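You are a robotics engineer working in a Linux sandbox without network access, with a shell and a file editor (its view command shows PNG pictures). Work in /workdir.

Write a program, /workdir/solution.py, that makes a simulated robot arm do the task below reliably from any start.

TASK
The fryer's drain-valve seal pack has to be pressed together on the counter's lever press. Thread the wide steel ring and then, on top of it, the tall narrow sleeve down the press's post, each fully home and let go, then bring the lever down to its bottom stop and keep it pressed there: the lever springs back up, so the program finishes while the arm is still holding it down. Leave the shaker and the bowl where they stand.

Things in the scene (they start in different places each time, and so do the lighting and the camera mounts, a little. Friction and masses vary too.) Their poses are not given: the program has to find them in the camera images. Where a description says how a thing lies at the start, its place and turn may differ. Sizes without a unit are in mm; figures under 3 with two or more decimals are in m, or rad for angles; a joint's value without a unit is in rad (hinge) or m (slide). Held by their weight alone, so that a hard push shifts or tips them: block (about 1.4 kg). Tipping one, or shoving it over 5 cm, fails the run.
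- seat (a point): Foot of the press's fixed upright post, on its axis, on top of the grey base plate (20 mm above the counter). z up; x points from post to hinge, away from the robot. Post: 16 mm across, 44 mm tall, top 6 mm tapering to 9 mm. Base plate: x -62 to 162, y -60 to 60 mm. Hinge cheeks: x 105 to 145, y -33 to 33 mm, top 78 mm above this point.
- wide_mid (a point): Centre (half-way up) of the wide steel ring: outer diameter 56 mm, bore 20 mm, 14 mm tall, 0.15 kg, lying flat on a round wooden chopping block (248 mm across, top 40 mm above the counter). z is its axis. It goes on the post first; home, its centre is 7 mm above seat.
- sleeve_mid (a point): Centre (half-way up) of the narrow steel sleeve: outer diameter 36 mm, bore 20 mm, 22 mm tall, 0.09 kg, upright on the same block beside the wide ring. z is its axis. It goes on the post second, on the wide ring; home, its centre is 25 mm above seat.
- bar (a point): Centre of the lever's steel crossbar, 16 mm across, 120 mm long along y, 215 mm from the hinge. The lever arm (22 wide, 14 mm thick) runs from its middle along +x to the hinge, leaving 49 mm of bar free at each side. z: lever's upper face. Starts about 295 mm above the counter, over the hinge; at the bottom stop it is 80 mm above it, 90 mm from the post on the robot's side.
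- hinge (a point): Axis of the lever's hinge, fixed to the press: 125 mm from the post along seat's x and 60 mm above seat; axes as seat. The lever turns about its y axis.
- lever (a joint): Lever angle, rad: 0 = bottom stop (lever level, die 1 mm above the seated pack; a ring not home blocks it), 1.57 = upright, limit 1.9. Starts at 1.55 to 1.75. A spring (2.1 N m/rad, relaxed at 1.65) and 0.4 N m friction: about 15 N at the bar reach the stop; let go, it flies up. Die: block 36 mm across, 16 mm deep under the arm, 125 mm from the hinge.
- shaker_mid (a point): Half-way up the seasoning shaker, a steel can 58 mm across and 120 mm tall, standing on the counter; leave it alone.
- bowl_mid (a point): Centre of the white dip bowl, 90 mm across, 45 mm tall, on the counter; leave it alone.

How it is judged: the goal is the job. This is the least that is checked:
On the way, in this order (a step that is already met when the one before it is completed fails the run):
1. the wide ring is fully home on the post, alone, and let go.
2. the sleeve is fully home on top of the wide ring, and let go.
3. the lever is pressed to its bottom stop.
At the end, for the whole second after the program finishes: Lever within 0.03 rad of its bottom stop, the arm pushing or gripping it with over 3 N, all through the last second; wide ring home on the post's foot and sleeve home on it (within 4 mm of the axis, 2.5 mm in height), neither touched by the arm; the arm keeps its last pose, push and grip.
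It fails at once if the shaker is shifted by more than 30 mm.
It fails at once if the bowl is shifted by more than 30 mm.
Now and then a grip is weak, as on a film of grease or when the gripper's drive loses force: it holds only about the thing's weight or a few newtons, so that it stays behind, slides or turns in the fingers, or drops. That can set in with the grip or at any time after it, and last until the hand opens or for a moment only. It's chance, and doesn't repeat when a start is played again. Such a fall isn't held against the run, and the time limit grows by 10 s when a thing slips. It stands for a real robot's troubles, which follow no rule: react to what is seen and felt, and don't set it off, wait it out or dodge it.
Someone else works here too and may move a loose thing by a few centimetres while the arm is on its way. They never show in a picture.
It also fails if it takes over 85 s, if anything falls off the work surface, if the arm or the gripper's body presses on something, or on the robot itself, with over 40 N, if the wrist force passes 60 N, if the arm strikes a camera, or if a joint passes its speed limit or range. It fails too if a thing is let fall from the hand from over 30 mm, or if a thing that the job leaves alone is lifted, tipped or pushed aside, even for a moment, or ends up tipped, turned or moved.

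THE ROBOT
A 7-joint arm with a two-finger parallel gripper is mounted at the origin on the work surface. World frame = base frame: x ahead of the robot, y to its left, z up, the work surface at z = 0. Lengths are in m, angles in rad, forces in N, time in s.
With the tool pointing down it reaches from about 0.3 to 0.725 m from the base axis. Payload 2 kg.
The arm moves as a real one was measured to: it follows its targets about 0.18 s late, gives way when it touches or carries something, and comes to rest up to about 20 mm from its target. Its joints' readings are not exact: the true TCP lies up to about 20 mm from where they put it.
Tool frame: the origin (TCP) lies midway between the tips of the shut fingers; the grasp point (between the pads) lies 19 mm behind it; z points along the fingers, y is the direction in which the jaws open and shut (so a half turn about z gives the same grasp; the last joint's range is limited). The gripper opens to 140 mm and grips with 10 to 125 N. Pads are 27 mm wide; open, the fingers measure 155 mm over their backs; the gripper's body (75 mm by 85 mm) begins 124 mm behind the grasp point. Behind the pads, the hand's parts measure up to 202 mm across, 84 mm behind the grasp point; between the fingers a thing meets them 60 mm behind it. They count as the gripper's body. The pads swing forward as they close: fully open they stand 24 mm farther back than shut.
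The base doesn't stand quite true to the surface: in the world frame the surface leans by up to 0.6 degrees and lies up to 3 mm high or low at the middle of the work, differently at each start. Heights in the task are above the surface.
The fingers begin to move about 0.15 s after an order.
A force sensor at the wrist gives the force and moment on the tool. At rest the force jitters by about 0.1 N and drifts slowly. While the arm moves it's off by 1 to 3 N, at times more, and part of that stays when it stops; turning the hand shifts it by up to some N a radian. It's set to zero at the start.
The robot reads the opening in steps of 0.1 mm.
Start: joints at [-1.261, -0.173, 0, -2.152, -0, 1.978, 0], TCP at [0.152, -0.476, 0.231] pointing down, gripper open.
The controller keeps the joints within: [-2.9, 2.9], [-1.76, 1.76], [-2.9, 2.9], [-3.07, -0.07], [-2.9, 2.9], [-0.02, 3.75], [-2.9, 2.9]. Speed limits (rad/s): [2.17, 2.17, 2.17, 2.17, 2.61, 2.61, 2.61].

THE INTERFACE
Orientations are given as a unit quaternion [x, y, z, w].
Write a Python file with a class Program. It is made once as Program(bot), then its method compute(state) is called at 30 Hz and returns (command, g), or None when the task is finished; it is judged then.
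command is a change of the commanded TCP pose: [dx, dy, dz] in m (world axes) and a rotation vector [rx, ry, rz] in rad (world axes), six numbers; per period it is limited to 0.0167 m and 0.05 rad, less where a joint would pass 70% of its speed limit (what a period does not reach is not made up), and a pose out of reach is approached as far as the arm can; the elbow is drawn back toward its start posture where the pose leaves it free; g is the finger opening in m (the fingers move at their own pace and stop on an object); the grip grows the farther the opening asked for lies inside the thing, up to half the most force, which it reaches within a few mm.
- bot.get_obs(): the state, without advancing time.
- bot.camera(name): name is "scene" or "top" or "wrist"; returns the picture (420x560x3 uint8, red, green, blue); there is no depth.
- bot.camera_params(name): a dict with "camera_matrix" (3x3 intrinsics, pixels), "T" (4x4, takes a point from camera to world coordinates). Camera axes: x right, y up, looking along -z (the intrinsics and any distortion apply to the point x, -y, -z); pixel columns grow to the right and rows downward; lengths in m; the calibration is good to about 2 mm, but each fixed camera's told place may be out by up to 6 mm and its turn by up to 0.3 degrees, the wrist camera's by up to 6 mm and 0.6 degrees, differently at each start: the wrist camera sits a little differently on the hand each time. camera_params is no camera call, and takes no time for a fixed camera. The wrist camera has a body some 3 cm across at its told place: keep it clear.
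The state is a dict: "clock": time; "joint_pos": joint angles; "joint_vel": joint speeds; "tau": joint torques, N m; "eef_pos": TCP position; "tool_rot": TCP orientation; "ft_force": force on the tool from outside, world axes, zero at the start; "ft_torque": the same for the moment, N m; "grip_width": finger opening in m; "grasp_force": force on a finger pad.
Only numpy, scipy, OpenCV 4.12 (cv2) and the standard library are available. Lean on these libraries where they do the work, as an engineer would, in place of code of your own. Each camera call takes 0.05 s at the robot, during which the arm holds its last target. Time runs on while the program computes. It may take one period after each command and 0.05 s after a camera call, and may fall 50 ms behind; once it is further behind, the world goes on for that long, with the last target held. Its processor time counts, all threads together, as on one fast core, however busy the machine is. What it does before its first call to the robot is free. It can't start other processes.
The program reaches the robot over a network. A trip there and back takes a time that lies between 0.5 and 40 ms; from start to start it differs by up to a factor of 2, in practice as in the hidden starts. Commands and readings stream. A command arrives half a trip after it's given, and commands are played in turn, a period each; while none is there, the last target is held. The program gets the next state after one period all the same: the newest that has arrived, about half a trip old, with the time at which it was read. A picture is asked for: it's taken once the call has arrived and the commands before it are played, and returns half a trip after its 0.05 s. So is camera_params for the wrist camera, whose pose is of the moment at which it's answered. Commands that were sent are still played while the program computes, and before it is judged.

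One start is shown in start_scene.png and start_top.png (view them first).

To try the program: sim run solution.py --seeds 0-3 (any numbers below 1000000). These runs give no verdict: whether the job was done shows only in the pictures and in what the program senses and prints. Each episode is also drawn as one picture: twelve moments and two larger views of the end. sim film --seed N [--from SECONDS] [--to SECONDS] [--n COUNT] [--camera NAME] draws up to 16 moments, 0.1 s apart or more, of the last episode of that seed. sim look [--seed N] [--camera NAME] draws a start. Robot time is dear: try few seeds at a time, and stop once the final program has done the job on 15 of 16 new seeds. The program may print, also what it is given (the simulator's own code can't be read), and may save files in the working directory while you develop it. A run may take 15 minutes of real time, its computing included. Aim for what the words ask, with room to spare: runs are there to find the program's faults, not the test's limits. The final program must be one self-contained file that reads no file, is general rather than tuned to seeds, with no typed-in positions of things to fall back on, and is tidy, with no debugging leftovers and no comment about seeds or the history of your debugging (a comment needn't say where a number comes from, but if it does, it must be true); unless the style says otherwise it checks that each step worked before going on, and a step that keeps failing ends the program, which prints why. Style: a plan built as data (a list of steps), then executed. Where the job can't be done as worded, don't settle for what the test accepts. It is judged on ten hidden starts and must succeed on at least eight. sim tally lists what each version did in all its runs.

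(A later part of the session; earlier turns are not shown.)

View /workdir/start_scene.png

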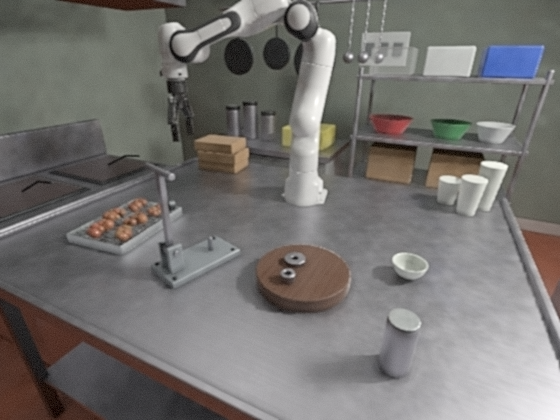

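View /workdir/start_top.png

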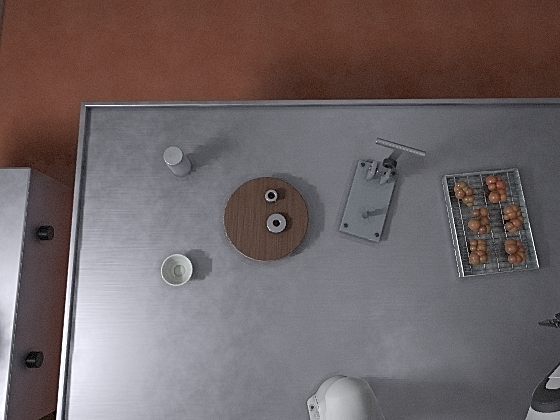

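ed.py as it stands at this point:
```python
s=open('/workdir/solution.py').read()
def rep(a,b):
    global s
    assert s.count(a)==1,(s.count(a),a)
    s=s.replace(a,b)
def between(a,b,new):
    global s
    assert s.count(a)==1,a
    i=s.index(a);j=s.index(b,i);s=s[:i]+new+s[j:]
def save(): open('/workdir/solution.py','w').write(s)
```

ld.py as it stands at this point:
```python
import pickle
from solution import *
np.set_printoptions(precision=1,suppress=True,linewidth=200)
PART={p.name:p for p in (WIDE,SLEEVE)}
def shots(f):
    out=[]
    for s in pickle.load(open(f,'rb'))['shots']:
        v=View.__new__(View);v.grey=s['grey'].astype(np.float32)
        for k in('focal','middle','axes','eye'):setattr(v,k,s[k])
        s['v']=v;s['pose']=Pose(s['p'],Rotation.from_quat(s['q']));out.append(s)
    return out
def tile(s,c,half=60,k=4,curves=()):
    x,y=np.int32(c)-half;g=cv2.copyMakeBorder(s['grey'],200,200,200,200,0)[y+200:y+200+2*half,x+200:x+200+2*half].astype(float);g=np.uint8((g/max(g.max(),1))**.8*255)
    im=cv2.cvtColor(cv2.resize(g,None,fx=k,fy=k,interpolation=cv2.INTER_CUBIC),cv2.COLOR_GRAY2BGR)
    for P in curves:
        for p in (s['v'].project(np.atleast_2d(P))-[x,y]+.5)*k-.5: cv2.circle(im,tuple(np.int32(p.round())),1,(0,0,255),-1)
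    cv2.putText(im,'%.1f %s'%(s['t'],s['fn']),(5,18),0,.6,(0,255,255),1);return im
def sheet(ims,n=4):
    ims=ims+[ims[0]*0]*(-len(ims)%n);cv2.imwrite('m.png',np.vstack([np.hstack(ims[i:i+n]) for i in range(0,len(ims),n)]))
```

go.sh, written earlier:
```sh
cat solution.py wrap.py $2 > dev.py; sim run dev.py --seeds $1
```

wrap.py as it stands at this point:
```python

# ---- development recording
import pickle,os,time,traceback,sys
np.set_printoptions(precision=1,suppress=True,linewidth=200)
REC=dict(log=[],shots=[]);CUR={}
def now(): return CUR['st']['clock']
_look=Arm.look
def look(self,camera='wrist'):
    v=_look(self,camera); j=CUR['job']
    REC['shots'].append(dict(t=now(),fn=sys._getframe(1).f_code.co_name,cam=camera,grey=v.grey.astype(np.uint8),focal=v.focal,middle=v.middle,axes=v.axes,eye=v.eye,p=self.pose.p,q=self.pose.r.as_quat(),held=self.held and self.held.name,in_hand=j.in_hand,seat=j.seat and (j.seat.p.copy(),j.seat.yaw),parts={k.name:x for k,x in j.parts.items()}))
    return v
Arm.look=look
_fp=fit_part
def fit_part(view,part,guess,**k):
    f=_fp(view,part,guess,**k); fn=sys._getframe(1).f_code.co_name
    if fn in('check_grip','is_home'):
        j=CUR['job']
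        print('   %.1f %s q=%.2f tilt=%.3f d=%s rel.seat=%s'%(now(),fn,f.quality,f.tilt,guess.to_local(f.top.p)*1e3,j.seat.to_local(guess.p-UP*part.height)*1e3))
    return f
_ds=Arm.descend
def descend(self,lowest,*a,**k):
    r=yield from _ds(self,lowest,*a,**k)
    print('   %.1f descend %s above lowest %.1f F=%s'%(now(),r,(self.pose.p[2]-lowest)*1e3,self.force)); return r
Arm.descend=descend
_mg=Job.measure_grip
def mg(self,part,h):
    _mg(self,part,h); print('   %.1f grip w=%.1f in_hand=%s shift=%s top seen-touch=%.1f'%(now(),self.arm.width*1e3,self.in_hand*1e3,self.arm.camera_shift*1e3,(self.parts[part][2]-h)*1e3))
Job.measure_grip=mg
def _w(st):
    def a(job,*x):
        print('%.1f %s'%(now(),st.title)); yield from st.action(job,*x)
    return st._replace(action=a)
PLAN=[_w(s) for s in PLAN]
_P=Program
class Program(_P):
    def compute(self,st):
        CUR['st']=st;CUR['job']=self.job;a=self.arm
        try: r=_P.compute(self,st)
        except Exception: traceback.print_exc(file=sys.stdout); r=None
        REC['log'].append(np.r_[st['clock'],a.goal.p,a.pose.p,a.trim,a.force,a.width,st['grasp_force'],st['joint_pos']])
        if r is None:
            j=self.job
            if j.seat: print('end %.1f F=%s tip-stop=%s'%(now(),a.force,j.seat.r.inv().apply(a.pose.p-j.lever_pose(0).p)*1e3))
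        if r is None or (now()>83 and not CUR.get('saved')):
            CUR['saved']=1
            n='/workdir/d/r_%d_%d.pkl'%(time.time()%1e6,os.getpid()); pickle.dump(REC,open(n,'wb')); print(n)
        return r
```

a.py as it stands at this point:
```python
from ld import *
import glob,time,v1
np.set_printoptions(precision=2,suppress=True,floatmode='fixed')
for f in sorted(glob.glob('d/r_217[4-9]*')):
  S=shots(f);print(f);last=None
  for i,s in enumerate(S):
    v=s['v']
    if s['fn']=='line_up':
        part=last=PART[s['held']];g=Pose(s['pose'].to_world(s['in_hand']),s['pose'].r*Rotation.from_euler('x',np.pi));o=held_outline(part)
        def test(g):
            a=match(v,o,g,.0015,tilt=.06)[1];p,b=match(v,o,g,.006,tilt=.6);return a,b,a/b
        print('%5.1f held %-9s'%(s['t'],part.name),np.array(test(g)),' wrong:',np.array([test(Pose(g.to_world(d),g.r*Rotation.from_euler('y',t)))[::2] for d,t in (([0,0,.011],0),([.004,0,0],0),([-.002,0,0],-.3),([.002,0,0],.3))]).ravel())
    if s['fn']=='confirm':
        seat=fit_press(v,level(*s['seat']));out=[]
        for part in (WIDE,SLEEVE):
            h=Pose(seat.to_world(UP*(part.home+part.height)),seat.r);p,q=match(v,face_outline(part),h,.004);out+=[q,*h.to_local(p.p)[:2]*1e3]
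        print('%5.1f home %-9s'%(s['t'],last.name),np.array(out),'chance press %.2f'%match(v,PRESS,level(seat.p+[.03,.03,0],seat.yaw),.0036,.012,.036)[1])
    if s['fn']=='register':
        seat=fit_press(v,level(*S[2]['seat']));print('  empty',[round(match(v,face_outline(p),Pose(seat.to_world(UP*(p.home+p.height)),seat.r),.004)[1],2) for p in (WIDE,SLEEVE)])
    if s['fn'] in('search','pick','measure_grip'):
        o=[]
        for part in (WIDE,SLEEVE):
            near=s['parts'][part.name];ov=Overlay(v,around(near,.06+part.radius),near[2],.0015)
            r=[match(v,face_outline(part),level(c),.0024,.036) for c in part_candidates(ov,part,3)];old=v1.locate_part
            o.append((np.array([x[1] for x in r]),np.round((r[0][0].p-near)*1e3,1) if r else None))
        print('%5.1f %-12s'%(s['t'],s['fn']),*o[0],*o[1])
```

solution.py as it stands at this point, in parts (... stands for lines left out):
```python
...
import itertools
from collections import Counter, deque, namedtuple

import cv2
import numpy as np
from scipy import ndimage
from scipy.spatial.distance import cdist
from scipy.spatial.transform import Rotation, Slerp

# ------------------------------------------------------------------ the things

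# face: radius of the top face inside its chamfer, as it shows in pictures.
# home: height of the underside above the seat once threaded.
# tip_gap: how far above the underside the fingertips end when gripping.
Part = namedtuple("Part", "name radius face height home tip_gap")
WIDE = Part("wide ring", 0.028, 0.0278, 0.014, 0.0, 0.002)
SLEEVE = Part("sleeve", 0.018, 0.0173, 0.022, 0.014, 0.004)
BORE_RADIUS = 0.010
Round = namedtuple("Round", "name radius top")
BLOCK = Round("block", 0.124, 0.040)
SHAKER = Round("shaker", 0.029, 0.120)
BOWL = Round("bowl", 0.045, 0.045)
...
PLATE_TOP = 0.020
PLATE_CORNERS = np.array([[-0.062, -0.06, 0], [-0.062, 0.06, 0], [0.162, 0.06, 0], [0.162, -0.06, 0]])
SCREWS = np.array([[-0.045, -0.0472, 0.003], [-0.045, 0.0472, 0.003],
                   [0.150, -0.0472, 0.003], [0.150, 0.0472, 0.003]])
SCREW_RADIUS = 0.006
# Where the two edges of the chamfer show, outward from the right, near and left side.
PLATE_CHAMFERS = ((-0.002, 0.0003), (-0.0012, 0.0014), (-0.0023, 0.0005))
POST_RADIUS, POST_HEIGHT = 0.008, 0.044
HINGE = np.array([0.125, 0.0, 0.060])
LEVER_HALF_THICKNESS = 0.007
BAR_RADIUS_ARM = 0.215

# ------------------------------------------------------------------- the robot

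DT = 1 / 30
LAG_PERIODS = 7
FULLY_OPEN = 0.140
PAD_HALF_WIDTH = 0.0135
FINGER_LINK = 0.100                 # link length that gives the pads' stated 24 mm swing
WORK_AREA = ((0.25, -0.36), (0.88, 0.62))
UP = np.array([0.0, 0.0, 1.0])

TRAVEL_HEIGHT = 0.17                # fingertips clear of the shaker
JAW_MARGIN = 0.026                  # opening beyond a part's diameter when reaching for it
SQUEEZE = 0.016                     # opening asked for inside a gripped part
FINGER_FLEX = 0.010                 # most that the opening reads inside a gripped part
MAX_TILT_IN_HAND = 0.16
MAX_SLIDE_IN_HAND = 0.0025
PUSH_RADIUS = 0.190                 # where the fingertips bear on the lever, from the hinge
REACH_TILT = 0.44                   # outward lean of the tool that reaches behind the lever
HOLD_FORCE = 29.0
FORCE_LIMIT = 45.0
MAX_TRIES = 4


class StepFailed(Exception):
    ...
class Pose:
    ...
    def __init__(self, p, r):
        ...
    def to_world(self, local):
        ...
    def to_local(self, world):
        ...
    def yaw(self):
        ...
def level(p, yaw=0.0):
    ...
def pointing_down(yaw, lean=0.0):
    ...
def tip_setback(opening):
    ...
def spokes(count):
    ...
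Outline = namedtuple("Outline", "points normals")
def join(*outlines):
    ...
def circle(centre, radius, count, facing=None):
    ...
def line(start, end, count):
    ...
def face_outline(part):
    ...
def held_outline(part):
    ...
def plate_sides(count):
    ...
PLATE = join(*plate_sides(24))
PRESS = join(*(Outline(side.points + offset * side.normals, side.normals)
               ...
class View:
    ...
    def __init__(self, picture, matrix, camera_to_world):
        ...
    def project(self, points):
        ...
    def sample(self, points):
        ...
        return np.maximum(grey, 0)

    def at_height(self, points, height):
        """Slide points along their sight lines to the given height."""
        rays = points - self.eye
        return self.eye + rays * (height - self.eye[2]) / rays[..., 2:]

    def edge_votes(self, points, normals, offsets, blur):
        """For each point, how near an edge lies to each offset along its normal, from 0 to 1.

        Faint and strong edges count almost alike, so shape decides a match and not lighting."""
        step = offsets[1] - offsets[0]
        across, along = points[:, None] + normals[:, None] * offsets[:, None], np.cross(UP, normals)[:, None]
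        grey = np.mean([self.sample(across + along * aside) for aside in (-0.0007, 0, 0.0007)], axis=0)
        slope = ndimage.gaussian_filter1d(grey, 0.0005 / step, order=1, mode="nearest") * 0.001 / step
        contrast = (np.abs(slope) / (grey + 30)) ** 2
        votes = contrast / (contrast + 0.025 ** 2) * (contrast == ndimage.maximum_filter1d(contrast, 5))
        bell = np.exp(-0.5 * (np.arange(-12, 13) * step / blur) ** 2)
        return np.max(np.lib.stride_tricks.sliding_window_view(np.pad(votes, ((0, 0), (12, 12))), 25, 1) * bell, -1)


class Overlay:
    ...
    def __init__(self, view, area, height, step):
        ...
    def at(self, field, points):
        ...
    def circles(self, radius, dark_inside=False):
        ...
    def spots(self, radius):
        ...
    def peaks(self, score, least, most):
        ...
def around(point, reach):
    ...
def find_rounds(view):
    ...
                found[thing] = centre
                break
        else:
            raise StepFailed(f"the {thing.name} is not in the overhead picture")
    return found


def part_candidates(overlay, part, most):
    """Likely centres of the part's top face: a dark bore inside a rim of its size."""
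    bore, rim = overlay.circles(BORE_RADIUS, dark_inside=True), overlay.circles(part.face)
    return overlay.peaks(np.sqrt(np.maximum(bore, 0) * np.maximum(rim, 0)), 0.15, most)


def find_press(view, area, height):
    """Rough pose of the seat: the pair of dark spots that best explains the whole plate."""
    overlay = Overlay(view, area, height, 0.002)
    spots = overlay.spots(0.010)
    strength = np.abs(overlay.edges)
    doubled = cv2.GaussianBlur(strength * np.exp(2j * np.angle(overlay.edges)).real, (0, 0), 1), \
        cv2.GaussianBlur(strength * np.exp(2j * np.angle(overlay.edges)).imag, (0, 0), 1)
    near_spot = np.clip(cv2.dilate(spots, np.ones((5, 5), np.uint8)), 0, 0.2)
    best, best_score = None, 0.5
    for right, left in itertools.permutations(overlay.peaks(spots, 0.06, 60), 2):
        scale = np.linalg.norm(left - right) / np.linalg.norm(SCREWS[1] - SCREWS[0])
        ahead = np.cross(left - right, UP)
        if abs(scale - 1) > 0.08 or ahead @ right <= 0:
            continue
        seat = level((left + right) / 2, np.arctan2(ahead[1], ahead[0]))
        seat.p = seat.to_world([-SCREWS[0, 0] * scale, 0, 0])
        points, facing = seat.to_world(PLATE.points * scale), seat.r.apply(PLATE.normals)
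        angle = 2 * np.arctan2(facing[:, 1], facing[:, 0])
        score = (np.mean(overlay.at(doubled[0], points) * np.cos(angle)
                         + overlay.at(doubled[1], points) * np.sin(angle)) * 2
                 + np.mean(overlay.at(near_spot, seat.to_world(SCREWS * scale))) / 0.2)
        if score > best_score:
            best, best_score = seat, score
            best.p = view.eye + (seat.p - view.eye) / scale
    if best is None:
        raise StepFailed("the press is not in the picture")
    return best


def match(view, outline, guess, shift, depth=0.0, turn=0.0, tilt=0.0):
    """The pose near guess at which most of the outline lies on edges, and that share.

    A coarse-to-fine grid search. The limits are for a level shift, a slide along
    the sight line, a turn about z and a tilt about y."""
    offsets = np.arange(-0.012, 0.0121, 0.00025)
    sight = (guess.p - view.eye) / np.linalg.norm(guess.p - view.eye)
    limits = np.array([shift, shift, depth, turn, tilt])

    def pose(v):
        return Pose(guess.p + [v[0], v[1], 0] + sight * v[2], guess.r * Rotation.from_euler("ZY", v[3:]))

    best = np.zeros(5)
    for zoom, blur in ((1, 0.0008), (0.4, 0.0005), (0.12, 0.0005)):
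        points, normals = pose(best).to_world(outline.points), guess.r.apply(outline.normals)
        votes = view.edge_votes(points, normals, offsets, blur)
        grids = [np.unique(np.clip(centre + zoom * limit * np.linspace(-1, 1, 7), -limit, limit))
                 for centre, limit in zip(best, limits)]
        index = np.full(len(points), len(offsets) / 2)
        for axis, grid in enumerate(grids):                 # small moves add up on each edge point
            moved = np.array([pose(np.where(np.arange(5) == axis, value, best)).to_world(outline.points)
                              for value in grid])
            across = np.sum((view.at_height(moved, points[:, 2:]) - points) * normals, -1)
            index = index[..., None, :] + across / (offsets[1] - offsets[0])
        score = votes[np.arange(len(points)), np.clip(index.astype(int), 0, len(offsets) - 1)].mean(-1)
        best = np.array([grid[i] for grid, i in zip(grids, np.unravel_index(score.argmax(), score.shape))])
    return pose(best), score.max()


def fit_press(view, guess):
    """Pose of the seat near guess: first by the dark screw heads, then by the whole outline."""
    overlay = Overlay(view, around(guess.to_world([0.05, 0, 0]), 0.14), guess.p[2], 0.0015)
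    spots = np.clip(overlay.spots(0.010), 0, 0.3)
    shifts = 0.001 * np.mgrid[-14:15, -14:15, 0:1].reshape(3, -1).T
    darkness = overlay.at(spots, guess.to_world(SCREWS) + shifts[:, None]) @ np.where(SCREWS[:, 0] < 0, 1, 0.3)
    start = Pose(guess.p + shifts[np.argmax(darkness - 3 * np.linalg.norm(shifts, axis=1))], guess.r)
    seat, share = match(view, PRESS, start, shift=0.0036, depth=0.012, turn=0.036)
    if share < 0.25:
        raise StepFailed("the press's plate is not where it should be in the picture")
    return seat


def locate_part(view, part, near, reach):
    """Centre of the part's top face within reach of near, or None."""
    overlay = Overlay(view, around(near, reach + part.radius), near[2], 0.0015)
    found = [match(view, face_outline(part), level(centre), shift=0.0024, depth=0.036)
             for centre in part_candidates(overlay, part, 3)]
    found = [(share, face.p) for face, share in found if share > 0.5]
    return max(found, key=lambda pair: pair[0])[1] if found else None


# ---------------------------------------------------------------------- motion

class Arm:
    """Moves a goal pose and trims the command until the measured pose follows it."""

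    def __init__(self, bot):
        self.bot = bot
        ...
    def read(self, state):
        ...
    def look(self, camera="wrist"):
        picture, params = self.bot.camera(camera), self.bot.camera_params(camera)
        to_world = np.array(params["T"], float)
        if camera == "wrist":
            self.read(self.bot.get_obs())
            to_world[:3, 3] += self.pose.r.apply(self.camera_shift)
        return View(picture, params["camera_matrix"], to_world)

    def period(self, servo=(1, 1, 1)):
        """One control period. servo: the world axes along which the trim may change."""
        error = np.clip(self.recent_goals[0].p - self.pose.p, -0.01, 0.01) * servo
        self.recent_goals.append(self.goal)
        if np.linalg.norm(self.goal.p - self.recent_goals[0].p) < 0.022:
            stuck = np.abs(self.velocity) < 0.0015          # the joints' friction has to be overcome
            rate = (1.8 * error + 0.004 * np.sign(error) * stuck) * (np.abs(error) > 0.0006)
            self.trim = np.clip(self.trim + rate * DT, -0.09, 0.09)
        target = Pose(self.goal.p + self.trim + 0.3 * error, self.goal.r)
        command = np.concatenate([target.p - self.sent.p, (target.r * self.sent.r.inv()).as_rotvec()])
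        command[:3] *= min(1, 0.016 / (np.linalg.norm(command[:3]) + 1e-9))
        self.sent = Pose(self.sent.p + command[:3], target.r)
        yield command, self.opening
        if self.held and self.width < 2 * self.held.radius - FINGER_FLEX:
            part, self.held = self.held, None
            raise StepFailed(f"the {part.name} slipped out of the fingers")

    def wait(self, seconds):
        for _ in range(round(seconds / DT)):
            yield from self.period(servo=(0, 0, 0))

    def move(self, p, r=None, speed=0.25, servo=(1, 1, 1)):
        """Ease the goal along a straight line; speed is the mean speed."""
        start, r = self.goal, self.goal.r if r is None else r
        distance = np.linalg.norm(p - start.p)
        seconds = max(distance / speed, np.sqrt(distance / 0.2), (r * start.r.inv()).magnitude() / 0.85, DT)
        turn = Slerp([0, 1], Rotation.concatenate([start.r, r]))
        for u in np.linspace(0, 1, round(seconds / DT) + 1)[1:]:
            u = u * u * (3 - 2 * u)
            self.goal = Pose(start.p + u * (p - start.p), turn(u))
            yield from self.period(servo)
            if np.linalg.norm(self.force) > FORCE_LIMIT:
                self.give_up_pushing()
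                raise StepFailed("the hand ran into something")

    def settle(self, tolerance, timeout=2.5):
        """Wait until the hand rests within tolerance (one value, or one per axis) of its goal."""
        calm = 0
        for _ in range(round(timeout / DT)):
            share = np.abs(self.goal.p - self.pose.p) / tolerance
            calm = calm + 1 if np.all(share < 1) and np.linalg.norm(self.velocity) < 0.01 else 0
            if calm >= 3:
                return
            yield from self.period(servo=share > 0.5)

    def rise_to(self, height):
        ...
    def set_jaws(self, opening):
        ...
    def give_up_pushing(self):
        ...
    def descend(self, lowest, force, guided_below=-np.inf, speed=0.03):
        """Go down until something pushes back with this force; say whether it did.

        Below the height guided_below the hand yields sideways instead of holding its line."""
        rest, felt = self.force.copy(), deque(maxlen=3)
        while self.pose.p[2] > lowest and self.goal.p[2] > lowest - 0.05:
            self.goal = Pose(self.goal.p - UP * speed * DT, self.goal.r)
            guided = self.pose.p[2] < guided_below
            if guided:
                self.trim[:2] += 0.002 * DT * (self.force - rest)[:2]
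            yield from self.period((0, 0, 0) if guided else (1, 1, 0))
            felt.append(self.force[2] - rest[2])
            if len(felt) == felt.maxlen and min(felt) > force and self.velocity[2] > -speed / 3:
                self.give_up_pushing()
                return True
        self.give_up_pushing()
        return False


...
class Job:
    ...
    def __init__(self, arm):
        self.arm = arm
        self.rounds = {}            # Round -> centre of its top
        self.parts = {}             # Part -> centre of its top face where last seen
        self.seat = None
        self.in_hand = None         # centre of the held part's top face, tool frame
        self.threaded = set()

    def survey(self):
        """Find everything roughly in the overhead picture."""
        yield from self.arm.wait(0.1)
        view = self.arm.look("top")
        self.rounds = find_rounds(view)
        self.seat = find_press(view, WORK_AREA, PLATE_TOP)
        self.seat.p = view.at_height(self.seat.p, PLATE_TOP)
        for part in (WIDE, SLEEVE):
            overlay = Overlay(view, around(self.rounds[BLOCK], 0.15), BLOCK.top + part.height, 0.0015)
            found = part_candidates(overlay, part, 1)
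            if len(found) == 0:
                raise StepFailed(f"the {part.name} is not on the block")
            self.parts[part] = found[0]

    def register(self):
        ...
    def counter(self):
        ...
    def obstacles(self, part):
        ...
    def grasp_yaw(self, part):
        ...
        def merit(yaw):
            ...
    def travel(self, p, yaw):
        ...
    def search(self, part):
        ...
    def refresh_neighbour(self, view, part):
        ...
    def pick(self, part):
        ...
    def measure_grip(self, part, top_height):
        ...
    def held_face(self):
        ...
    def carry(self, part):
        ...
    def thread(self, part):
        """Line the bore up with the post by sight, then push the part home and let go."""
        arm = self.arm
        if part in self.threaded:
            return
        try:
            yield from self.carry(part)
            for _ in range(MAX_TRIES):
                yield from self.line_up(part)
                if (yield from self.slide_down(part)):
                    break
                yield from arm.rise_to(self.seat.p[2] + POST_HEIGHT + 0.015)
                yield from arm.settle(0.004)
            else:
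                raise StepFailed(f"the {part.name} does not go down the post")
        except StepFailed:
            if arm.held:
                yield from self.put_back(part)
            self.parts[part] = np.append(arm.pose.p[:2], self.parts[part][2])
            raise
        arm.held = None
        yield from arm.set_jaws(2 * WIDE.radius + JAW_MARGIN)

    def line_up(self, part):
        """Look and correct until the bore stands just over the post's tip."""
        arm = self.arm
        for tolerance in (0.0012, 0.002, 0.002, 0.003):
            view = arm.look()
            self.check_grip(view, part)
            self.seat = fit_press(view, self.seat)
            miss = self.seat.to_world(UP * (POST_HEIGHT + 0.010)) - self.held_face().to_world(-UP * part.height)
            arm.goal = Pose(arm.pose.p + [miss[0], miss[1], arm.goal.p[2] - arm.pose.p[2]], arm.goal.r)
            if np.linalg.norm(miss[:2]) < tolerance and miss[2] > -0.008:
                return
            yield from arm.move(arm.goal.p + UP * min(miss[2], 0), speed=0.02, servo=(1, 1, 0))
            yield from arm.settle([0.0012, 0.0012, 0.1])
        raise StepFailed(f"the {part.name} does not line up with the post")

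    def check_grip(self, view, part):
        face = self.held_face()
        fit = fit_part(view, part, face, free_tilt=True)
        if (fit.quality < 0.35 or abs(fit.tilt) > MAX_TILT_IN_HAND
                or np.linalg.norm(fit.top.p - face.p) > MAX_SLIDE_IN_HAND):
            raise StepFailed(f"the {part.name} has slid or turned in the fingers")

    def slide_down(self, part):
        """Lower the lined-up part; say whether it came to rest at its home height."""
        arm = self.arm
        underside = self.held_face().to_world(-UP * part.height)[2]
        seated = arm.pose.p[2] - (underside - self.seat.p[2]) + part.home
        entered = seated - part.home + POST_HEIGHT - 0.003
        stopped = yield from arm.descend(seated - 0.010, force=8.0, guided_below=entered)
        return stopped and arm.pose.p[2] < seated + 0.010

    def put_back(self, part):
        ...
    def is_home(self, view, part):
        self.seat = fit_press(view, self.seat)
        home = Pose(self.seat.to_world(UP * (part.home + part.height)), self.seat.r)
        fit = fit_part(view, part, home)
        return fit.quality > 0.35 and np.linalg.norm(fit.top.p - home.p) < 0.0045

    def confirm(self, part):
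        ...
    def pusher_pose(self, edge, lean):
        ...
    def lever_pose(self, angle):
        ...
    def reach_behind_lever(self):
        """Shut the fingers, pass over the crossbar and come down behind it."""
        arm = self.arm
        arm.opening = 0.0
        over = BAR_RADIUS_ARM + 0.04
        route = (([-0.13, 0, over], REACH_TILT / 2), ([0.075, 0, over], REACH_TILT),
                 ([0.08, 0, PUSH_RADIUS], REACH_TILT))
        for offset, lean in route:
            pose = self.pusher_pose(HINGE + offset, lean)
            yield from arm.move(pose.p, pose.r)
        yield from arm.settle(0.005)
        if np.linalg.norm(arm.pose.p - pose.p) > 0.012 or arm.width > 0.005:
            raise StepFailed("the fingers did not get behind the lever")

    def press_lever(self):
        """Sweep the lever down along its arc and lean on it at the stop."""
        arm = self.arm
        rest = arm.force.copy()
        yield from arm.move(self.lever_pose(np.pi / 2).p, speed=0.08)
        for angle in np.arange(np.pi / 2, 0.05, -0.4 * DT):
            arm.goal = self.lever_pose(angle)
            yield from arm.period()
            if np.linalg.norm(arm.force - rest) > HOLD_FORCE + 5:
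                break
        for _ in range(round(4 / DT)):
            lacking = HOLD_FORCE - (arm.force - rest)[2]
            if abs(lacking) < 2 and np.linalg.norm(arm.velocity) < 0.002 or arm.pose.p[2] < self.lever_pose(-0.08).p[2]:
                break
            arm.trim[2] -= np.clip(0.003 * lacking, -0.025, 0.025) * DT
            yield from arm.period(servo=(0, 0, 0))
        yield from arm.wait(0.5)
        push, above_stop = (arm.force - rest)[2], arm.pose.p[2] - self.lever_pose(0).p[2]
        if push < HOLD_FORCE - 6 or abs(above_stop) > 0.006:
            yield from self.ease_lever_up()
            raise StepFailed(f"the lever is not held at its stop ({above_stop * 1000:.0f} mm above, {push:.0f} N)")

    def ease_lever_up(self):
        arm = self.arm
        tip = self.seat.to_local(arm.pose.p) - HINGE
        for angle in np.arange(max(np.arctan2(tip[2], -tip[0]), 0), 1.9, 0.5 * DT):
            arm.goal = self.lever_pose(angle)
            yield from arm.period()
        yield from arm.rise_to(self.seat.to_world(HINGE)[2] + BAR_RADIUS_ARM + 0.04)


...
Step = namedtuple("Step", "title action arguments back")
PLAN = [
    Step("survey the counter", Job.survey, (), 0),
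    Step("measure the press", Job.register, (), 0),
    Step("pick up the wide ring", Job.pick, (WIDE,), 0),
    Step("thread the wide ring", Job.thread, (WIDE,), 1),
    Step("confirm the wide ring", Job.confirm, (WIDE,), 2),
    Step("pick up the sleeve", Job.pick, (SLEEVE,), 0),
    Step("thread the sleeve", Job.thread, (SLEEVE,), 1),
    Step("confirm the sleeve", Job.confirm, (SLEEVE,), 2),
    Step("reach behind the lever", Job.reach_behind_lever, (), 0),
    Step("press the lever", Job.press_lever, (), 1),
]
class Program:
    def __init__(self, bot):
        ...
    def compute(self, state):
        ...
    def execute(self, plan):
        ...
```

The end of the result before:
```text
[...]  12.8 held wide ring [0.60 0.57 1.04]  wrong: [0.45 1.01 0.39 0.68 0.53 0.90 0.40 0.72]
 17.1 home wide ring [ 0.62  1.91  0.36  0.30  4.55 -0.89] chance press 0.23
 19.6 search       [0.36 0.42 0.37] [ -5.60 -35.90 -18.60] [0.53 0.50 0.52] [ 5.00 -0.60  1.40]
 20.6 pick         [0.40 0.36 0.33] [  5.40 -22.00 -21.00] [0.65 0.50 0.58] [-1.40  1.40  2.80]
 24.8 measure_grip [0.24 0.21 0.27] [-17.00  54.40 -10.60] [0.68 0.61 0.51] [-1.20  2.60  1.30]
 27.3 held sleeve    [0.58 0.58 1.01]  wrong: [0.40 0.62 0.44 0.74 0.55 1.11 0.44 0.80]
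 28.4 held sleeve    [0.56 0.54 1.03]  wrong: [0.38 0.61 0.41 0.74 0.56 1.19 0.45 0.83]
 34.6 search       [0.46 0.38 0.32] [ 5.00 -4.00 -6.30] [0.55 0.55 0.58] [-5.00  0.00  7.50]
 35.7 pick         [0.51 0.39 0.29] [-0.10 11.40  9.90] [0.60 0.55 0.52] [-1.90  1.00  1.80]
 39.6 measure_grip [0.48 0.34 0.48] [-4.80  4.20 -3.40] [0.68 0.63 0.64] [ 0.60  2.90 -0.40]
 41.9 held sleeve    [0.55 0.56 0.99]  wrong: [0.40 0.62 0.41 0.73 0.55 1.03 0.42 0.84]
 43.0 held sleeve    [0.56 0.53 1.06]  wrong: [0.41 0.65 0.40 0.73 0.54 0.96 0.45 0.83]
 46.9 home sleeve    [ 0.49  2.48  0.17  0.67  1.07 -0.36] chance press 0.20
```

```bash
cd /workdir; python - <<'E'
from ed import *
rep("def edge_votes(self, points, normals, offsets, blur):","def edge_votes(self, points, normals, offsets, blur, faint):")
rep('''Faint and strong edges count almost alike, so shape decides a match and not lighting."""''','''Edges above the contrast `faint` count almost alike, so shape decides and not lighting."""''')
rep("contrast + 0.025 ** 2","contrast + faint ** 2")
rep("turn=0.0, tilt=0.0):","turn=0.0, tilt=0.0, faint=0.025):")
rep("offsets, blur)\n        grids","offsets, blur, faint)\n        grids")
rep("share < 0.25","share < 0.3")
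rep("depth=0.036)\n","depth=0.036, faint=0.08)\n")
rep("if share > 0.5]","if share > 0.35]")
between("    def check_grip(","    def slide_down",'''    def check_grip(self, view, part):
        """Fail if the part is seen clearly better in another pose than the one it was gripped in."""
        outline, face = held_outline(part), self.held_face()
        _, as_gripped = match(view, outline, face, shift=0.0015, tilt=0.06)
        _, otherwise = match(view, outline, face, shift=0.006, tilt=0.6)
        if as_gripped < max(0.3, 0.8 * otherwise):
            raise StepFailed(f"the {part.name} has slid or turned in the fingers")

''')
rep("MAX_TILT_IN_HAND = 0.16\nMAX_SLIDE_IN_HAND = 0.0025\n","")
rep('''        fit = fit_part(view, part, home)
        return fit.quality > 0.35 and np.linalg.norm(fit.top.p - home.p) < 0.0045''','''        return match(view, face_outline(part), home, shift=0.004)[1] > 0.4''')
rep("            for _ in range(MAX_TRIES):\n                yield from self.line_up","            for _ in range(2):\n                yield from self.line_up")
# slack instead of servo masks
between("    def period(","        self.recent_goals.append(",'''    def period(self, slack=TIGHT):
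        """One control period. slack: the position error, per world axis, that is let be."""
        error = self.recent_goals[0].p - self.pose.p
        error = np.clip(error, -0.01, 0.01) * (np.abs(error) > slack)
''')
rep("rate = (1.8 * error + 0.004 * np.sign(error) * stuck) * (np.abs(error) > 0.0006)","rate = 1.8 * error + 0.004 * np.sign(error) * stuck")
rep("LAG_PERIODS = 7\n","LAG_PERIODS = 7\nTIGHT, LOOSE = 0.0006, np.inf       # slack of the position loop along an axis\nSIDEWAYS_ONLY = (TIGHT, TIGHT, LOOSE)\n")
s_=open('ed.py').read()
import ed
ed.s=ed.s.replace("period(servo=(0, 0, 0))","period(LOOSE)")
rep("speed=0.25, servo=(1, 1, 1)):","speed=0.25, slack=TIGHT):")
rep("self.period(servo)","self.period(slack)")
rep("self.period(servo=share > 0.5)","self.period(np.divide(tolerance, 2))")
rep("""            share = np.abs(self.goal.p - self.pose.p) / tolerance
            calm = calm + 1 if np.all(share < 1) and""","""            close = np.all(np.abs(self.goal.p - self.pose.p) < tolerance)
            calm = calm + 1 if close and""")
rep("self.period((0, 0, 0) if guided else (1, 1, 0))","self.period(LOOSE if guided else SIDEWAYS_ONLY)")
rep("servo=(1, 1, 0))","slack=SIDEWAYS_ONLY)")
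rep("arm.settle([0.0012, 0.0012, 0.1])","arm.settle([0.0012, 0.0012, LOOSE])")
rep("""            yield from arm.period()
            if np.linalg.norm(arm.force - rest)""","""            yield from arm.period(slack=0.003)
            if np.linalg.norm(arm.force - rest)""")
rep("""        return stopped and arm.pose.p[2] < seated + 0.010
""","""        if not stopped or arm.pose.p[2] > seated + 0.010:
            return False
        self.felt_seat_heights.append(self.seat.p[2] + arm.pose.p[2] - seated)
        return True
""")
rep("        self.threaded = set()\n","        self.threaded = set()\n        self.felt_seat_heights = []\n")
rep("        arm.opening = 0.0\n","        arm.opening = 0.0\n        self.seat.p[2] = np.median(self.felt_seat_heights + [self.seat.p[2]])\n")
save()
E
python - <<'E'
s=open('wrap.py').read()
i=s.index('_fp=fit_part');j=s.index('_ds=')
s=s[:i]+'''_m=match
def match(view,o,guess,shift,**k):
    p,q=_m(view,o,guess,shift,**k); fn=sys._getframe(1).f_code.co_name
    if fn in('check_grip','is_home'):
        j=CUR['job']
        print('   %.1f %s q=%.2f d=%s rel.seat=%s'%(now(),fn,q,guess.to_local(p.p)*1e3,j.seat.to_local(guess.p)*1e3))
    return p,q
'''+s[j:]
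open('wrap.py','w').write(s)
E
cat > a.py <<'E'
from ld import *
import glob
np.set_printoptions(precision=2,suppress=True,floatmode='fixed')
R={}
for f in sorted(glob.glob('d/r_217[4-9]*')):
  S=shots(f)
  for i,s in enumerate(S):
    v=s['v']
    if s['fn'] in('search','pick','measure_grip'):
        n=next(x for x in S[i:] if x['fn']=='line_up');part=PART[n['held']];true=next(x for x in S[i:] if x['fn']=='measure_grip')['parts'][part.name]
        near=s['parts'][part.name];ov=Overlay(v,around(near,.15),near[2],.0015)
        bore, rim = ov.circles(BORE_RADIUS, dark_inside=True), ov.circles(part.face);sc=np.sqrt(np.maximum(bore, 0) * np.maximum(rim, 0))
        for c in part_candidates(ov,part,4):
            ok=np.linalg.norm(v.project(c)-v.project(true))<12
            R.setdefault((part.name,bool(ok),s['seat'][0][1]>c[1]-.1),[]).append([ov.at(sc,c[None])[0]]+[match(v,face_outline(part),level(c),.0024,.036,faint=k)[1] for k in (.04,.06,.09,.14)])
for k in sorted(R): print(k,len(R[k]),np.min(R[k],0),np.median(R[k],0),np.max(R[k],0))
E
python a.py
```

```text
('sleeve', False, np.False_) 78 [0.24 0.17 0.11 0.07 0.04] [0.35 0.38 0.33 0.26 0.19] [0.53 0.56 0.49 0.41 0.30]
('sleeve', True, np.False_) 26 [0.51 0.49 0.50 0.46 0.40] [0.86 0.61 0.58 0.54 0.47] [0.91 0.69 0.67 0.63 0.57]
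('wide ring', False, np.False_) 64 [0.25 0.13 0.09 0.06 0.03] [0.29 0.32 0.26 0.20 0.14] [0.63 0.56 0.47 0.42 0.37]
('wide ring', False, np.True_) 7 [0.27 0.15 0.10 0.08 0.05] [0.34 0.20 0.17 0.13 0.08] [0.53 0.33 0.27 0.19 0.15]
('wide ring', True, np.False_) 21 [0.74 0.55 0.53 0.50 0.44] [0.86 0.69 0.68 0.64 0.58] [0.91 0.83 0.81 0.77 0.68]
('wide ring', True, np.True_) 4 [0.47 0.17 0.14 0.09 0.05] [0.64 0.62 0.57 0.50 0.37] [0.75 0.67 0.61 0.53 0.42]
```

```bash
cd /workdir; python - <<'E'
from ed import *
between("def part_candidates(","def find_press",'''def part_likeness(overlay, part):
    """How much each point looks like a dark bore inside a rim of the part's size, from 0 to 1."""
    bore, rim = overlay.circles(BORE_RADIUS, dark_inside=True), overlay.circles(part.face)
    return np.sqrt(np.maximum(bore, 0) * np.maximum(rim, 0))


''')
between("    found = [match(view, face_outline(part), level(centre)","# ------------------------------------------------------"+"---------------- motion",'''    likeness = part_likeness(overlay, part)
    best, best_score = None, 0.27
    for centre in overlay.peaks(likeness, 0.4, 3):
        face, share = match(view, face_outline(part), level(centre), shift=0.0024, depth=0.036, faint=0.05)
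        score = share * overlay.at(likeness, centre[None])[0]
        if score > best_score:
            best, best_score = face.p, score
    return best


''')
rep("found = part_candidates(overlay, part, 1)","found = overlay.peaks(part_likeness(overlay, part), 0.15, 1)")
save()
E
cat > drop.py <<'E'

# ---- development only: let each part slide out of the fingers once, part-way through the carry
_per=Arm.period;DR={}
def period(self,*a,**k):
    j=CUR['job']
    if self.held and self.held not in DR and j.seat is not None:
        rng=np.random.default_rng(int(abs(j.rounds[BLOCK][1])*1e6)+int(self.held.radius*1e3))
        if np.linalg.norm((self.pose.p-j.seat.p)[:2])<rng.choice([.03,.08,.13,.17]):
            DR[self.held]=(now(),self.opening,2*self.held.radius+.001);print('   %.1f TEST DROP at'%now(),j.seat.to_local(self.pose.p)*1e3)
    for c,g in _per(self,*a,**k):
        if self.held in DR and now()<DR[self.held][0]+.45: g=DR[self.held][2]
        yield c,g
Arm.period=period
E
sh go.sh 7-9 drop.py > o.txt; cat o.txt
```

```text
seed 7: ran (53.61 s, 0.66 s of it while the program computed)
  peaks (forces smoothed over 0.04 s; joint_speed as a share of its limit): {'wrist_N': 27.21, 'joint_speed': 0.38}
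  printed:
    0.0 survey the counter
    0.1 measure the press
    2.6 pick up the wide ring
       8.1 descend True above lowest 12.3 F=[-4.  -1.5  8.9]
       9.7 grip w=52.3 in_hand=[ -4.5   0.  -13.5] shift=[ 0.  -1.3  1.7] top seen-touch=3.1
    9.7 thread the wide ring
       11.3 TEST DROP at [-51.2  54.1  72.1]
       12.2 check_grip q=0.60 d=[ 0.5  0.8 -0. ] rel.seat=[-5.2 -0.5 80.4]
       12.2 check_grip q=0.59 d=[0.1 1.  0. ] rel.seat=[-5.2 -0.5 80.4]
       13.7 check_grip q=0.57 d=[0.5 0.8 0. ] rel.seat=[-0.8  0.4 71.3]
       13.7 check_grip q=0.57 d=[-0.8  0.8  0. ] rel.seat=[-0.8  0.4 71.3]
       16.1 descend True above lowest 12.1 F=[-4.2  1.2  7. ]
    16.6 confirm the wide ring
       17.9 is_home q=0.62 d=[1.4 0.3 0. ] rel.seat=[ 0.  0. 14.]
    17.9 pick up the sleeve
       24.5 descend True above lowest 12.0 F=[-3.7 -1.8  7.3]
       26.4 grip w=31.2 in_hand=[ -1.8  -0.5 -16.5] shift=[ 0.  -1.3  1.7] top seen-touch=6.7
    26.4 thread the sleeve
       28.1 TEST DROP at [-20.5  68.4  70.4]
    Could not thread the sleeve: the sleeve slipped out of the fingers. Trying again.
    28.8 pick up the sleeve
       30.1 is_home q=0.23 d=[1.4 5.3 0. ] rel.seat=[ 0.  0. 36.]
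       33.9 descend True above lowest 24.0 F=[-4.  -1.4 10.7]
       35.4 grip w=31.2 in_hand=[ -7.5  -0.5 -17.8] shift=[ 0.  -1.3  1.7] top seen-touch=-5.4
    35.4 thread the sleeve
       37.4 check_grip q=0.62 d=[ 0.1  0.1 -0. ] rel.seat=[-7.4  0.5 82.4]
       37.4 check_grip q=0.63 d=[-0.3  0.1  0. ] rel.seat=[-7.4  0.5 82.4]
       38.4 check_grip q=0.61 d=[ 0.1  0.1 -0. ] rel.seat=[-0.5  0.1 79.6]
       38.4 check_grip q=0.63 d=[-0.3  0.1  0. ] rel.seat=[-0.5  0.1 79.6]
       40.6 descend True above lowest 12.6 F=[-3.2  1.1  8.8]
    41.1 confirm the sleeve
       42.4 is_home q=0.65 d=[-0.3 -0.6  0. ] rel.seat=[ 0.  0. 36.]
    42.4 reach behind the lever
    45.6 press the lever
    Done: both parts are home and the lever is held at its stop.
    end 52.3 F=[-1.  -1.3 27.4] tip-stop=[-2.7  2.1  0.3]
    /workdir/d/r_217973_19787.pkl
seed 8: ran (50.36 s, 0.33 s of it while the program computed)
  peaks (forces smoothed over 0.04 s; joint_speed as a share of its limit): {'wrist_N': 27.16, 'joint_speed': 0.56}
  printed:
    0.0 survey the counter
    0.1 measure the press
    2.1 pick up the wide ring
       7.5 descend True above lowest 12.4 F=[-2.8 -1.6  8.8]
       9.1 grip w=50.9 in_hand=[ -3.7   0.  -13. ] shift=[ 0.  -1.4  4.3] top seen-touch=2.9
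    9.1 thread the wide ring
       10.7 TEST DROP at [-76.9 139.2  68.7]
    Could not thread the wide ring: the wide ring slipped out of the fingers. Trying again.
    11.4 pick up the wide ring
       12.7 is_home q=0.23 d=[3.6 0.4 0. ] rel.seat=[ 0.  0. 14.]
       16.4 descend True above lowest 17.9 F=[-1.3  0.8  7.2]
       17.8 grip w=52.3 in_hand=[ -5.4   0.  -13.3] shift=[ 0.  -1.4  4.3] top seen-touch=-2.5
    17.8 thread the wide ring
       19.6 check_grip q=0.57 d=[ 0.2  0.5 -0. ] rel.seat=[-5.8  0.7 80.4]
       19.6 check_grip q=0.56 d=[0.  0.5 0. ] rel.seat=[-5.8  0.7 80.4]
       21.1 check_grip q=0.58 d=[0.1 0.5 0. ] rel.seat=[-0.7 -0.5 70.9]
       21.1 check_grip q=0.56 d=[0.3 0.5 0. ] rel.seat=[-0.7 -0.5 70.9]
       23.4 descend True above lowest 12.7 F=[-3.5  1.8  7. ]
    23.9 confirm the wide ring
       25.2 is_home q=0.67 d=[ 1.6 -0.3  0. ] rel.seat=[ 0.  0. 14.]
    25.2 pick up the sleeve
       31.3 descend True above lowest 11.5 F=[-3.3 -1.6  8.2]
       32.8 grip w=32.8 in_hand=[ -2.5  -0.1 -17.7] shift=[ 0.  -1.4  4.3] top seen-touch=7.1
    32.8 thread the sleeve
       34.5 TEST DROP at [-23.8  70.9  70.3]
       35.4 check_grip q=0.72 d=[0.1 0.1 0. ] rel.seat=[-6.  -0.7 85.5]
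       35.4 check_grip q=0.72 d=[-0.3  0.1 -0. ] rel.seat=[-6.  -0.7 85.5]
       36.5 check_grip q=0.70 d=[0.1 0.1 0. ] rel.seat=[ 0.3  0.2 77. ]
       36.5 check_grip q=0.69 d=[-0.3  0.1 -0. ] rel.seat=[ 0.3  0.2 77. ]
       38.1 descend True above lowest 12.9 F=[-3.6  1.9  7.7]
    38.6 confirm the sleeve
       39.9 is_home q=0.61 d=[0.9 0.4 0. ] rel.seat=[ 0.  0. 36.]
    39.9 reach behind the lever
    43.0 press the lever
    Done: both parts are home and the lever is held at its stop.
    end 49.0 F=[ 0.3  4.3 26.7] tip-stop=[-0.9  0.7  2.2]
    /workdir/d/r_217969_19791.pkl
seed 9: ran (63.34 s, 1.56 s of it while the program computed)
  peaks (forces smoothed over 0.04 s; joint_speed as a share of its limit): {'wrist_N': 11.28, 'joint_speed': 0.6}
  printed:
    0.0 survey the counter
    0.1 measure the press
    3.1 pick up the wide ring
       8.6 descend True above lowest 13.1 F=[-3.7 -1.6  8.2]
       10.2 grip w=50.9 in_hand=[ -3.6   0.  -12.8] shift=[0.  3.2 0.9] top seen-touch=2.3
    10.2 thread the wide ring
       11.6 TEST DROP at [-61.6 110.   65.4]
    Could not thread the wide ring: the wide ring slipped out of the fingers. Trying again.
    12.2 pick up the wide ring
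       13.6 is_home q=0.19 d=[ 0.1 -0.8  0. ] rel.seat=[ 0.  0. 14.]
       17.3 descend True above lowest 16.4 F=[-1.3 -0.3  4.9]
       18.8 grip w=51.2 in_hand=[ -3.1  -0.1 -14. ] shift=[0.  3.2 0.9] top seen-touch=-1.0
    18.8 thread the wide ring
       20.5 check_grip q=0.61 d=[ 0.5  0.1 -0. ] rel.seat=[-3.6 -3.2 80.7]
       20.5 check_grip q=0.59 d=[ 0.1  0.3 -0. ] rel.seat=[-3.6 -3.2 80.7]
       21.7 check_grip q=0.62 d=[0.3 0.2 0. ] rel.seat=[-0.4  0.2 69.2]
       21.7 check_grip q=0.59 d=[0.5 0.2 0. ] rel.seat=[-0.4  0.2 69.2]
       24.4 descend True above lowest 10.1 F=[-3.4 -0.   8.7]
    24.9 confirm the wide ring
       26.2 is_home q=0.61 d=[2.  0.7 0. ] rel.seat=[ 0.  0. 14.]
    26.2 pick up the sleeve
       32.4 descend True above lowest 12.7 F=[-1.4 -0.9  4.8]
       34.3 grip w=31.7 in_hand=[  0.4  -0.  -17. ] shift=[0.  3.2 0.9] top seen-touch=5.9
    34.3 thread the sleeve
       36.0 TEST DROP at [-9.1 79.4 69.8]
    Could not thread the sleeve: the sleeve slipped out of the fingers. Trying again.
    36.8 pick up the sleeve
       38.4 is_home q=0.25 d=[2.7 4.4 0. ] rel.seat=[ 0.  0. 36.]
       43.4 is_home q=0.23 d=[ 4.4 -0.5  0. ] rel.seat=[ 0.  0. 36.]
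    Could not pick up the sleeve: the sleeve is nowhere to be seen lying flat. Trying again.
    43.4 pick up the sleeve
       44.3 is_home q=0.30 d=[-2.4 -1.2  0. ] rel.seat=[ 0.  0. 36.]
       49.4 is_home q=0.23 d=[ 4.2 -1.6  0. ] rel.seat=[ 0.  0. 36.]
    Could not pick up the sleeve: the sleeve is nowhere to be seen lying flat. Trying again.
    49.4 pick up the sleeve
       50.3 is_home q=0.25 d=[ 4.9 -2.6  0. ] rel.seat=[ 0.  0. 36.]
       55.6 is_home q=0.20 d=[ 4.5 -1.9  0. ] rel.seat=[ 0.  0. 36.]
    Could not pick up the sleeve: the sleeve is nowhere to be seen lying flat. Trying again.
    55.6 pick up the sleeve
       56.6 is_home q=0.25 d=[2.5 5.1 0. ] rel.seat=[ 0.  0. 36.]
       61.8 is_home q=0.20 d=[ 4.7 -2.4  0. ] rel.seat=[ 0.  0. 36.]
    Giving up: cannot pick up the sleeve: the sleeve is nowhere to be seen lying flat.
    end 61.8 F=[ 0.2 -0.1 -0.3] tip-stop=[54.6 -2.  84.6]
    /workdir/d/r_217983_19790.pkl
seed 7 drawn, picture: /workdir/pics/film_28_7.png
seed 8 drawn, picture: /workdir/pics/film_28_8.png
seed 9 drawn, picture: /workdir/pics/film_28_9.png
3 run
```

```bash
cd /workdir; cat > a.py <<'E'
from ld import *
ims=[]
for f,a,b in (('d/r_217973_19787.pkl',29,36),('d/r_217969_19791.pkl',12,15),('d/r_217983_19790.pkl',37,44)):
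  for s in shots(f):
    if a<s['t']<b:
        im=cv2.cvtColor(s['grey'],cv2.COLOR_GRAY2BGR);cv2.putText(im,'%.1f %s'%(s['t'],s['fn']),(5,18),0,.6,(0,255,255),1);ims.append(im)
sheet(ims,3)
E
python a.py
```

View /workdir/m.png

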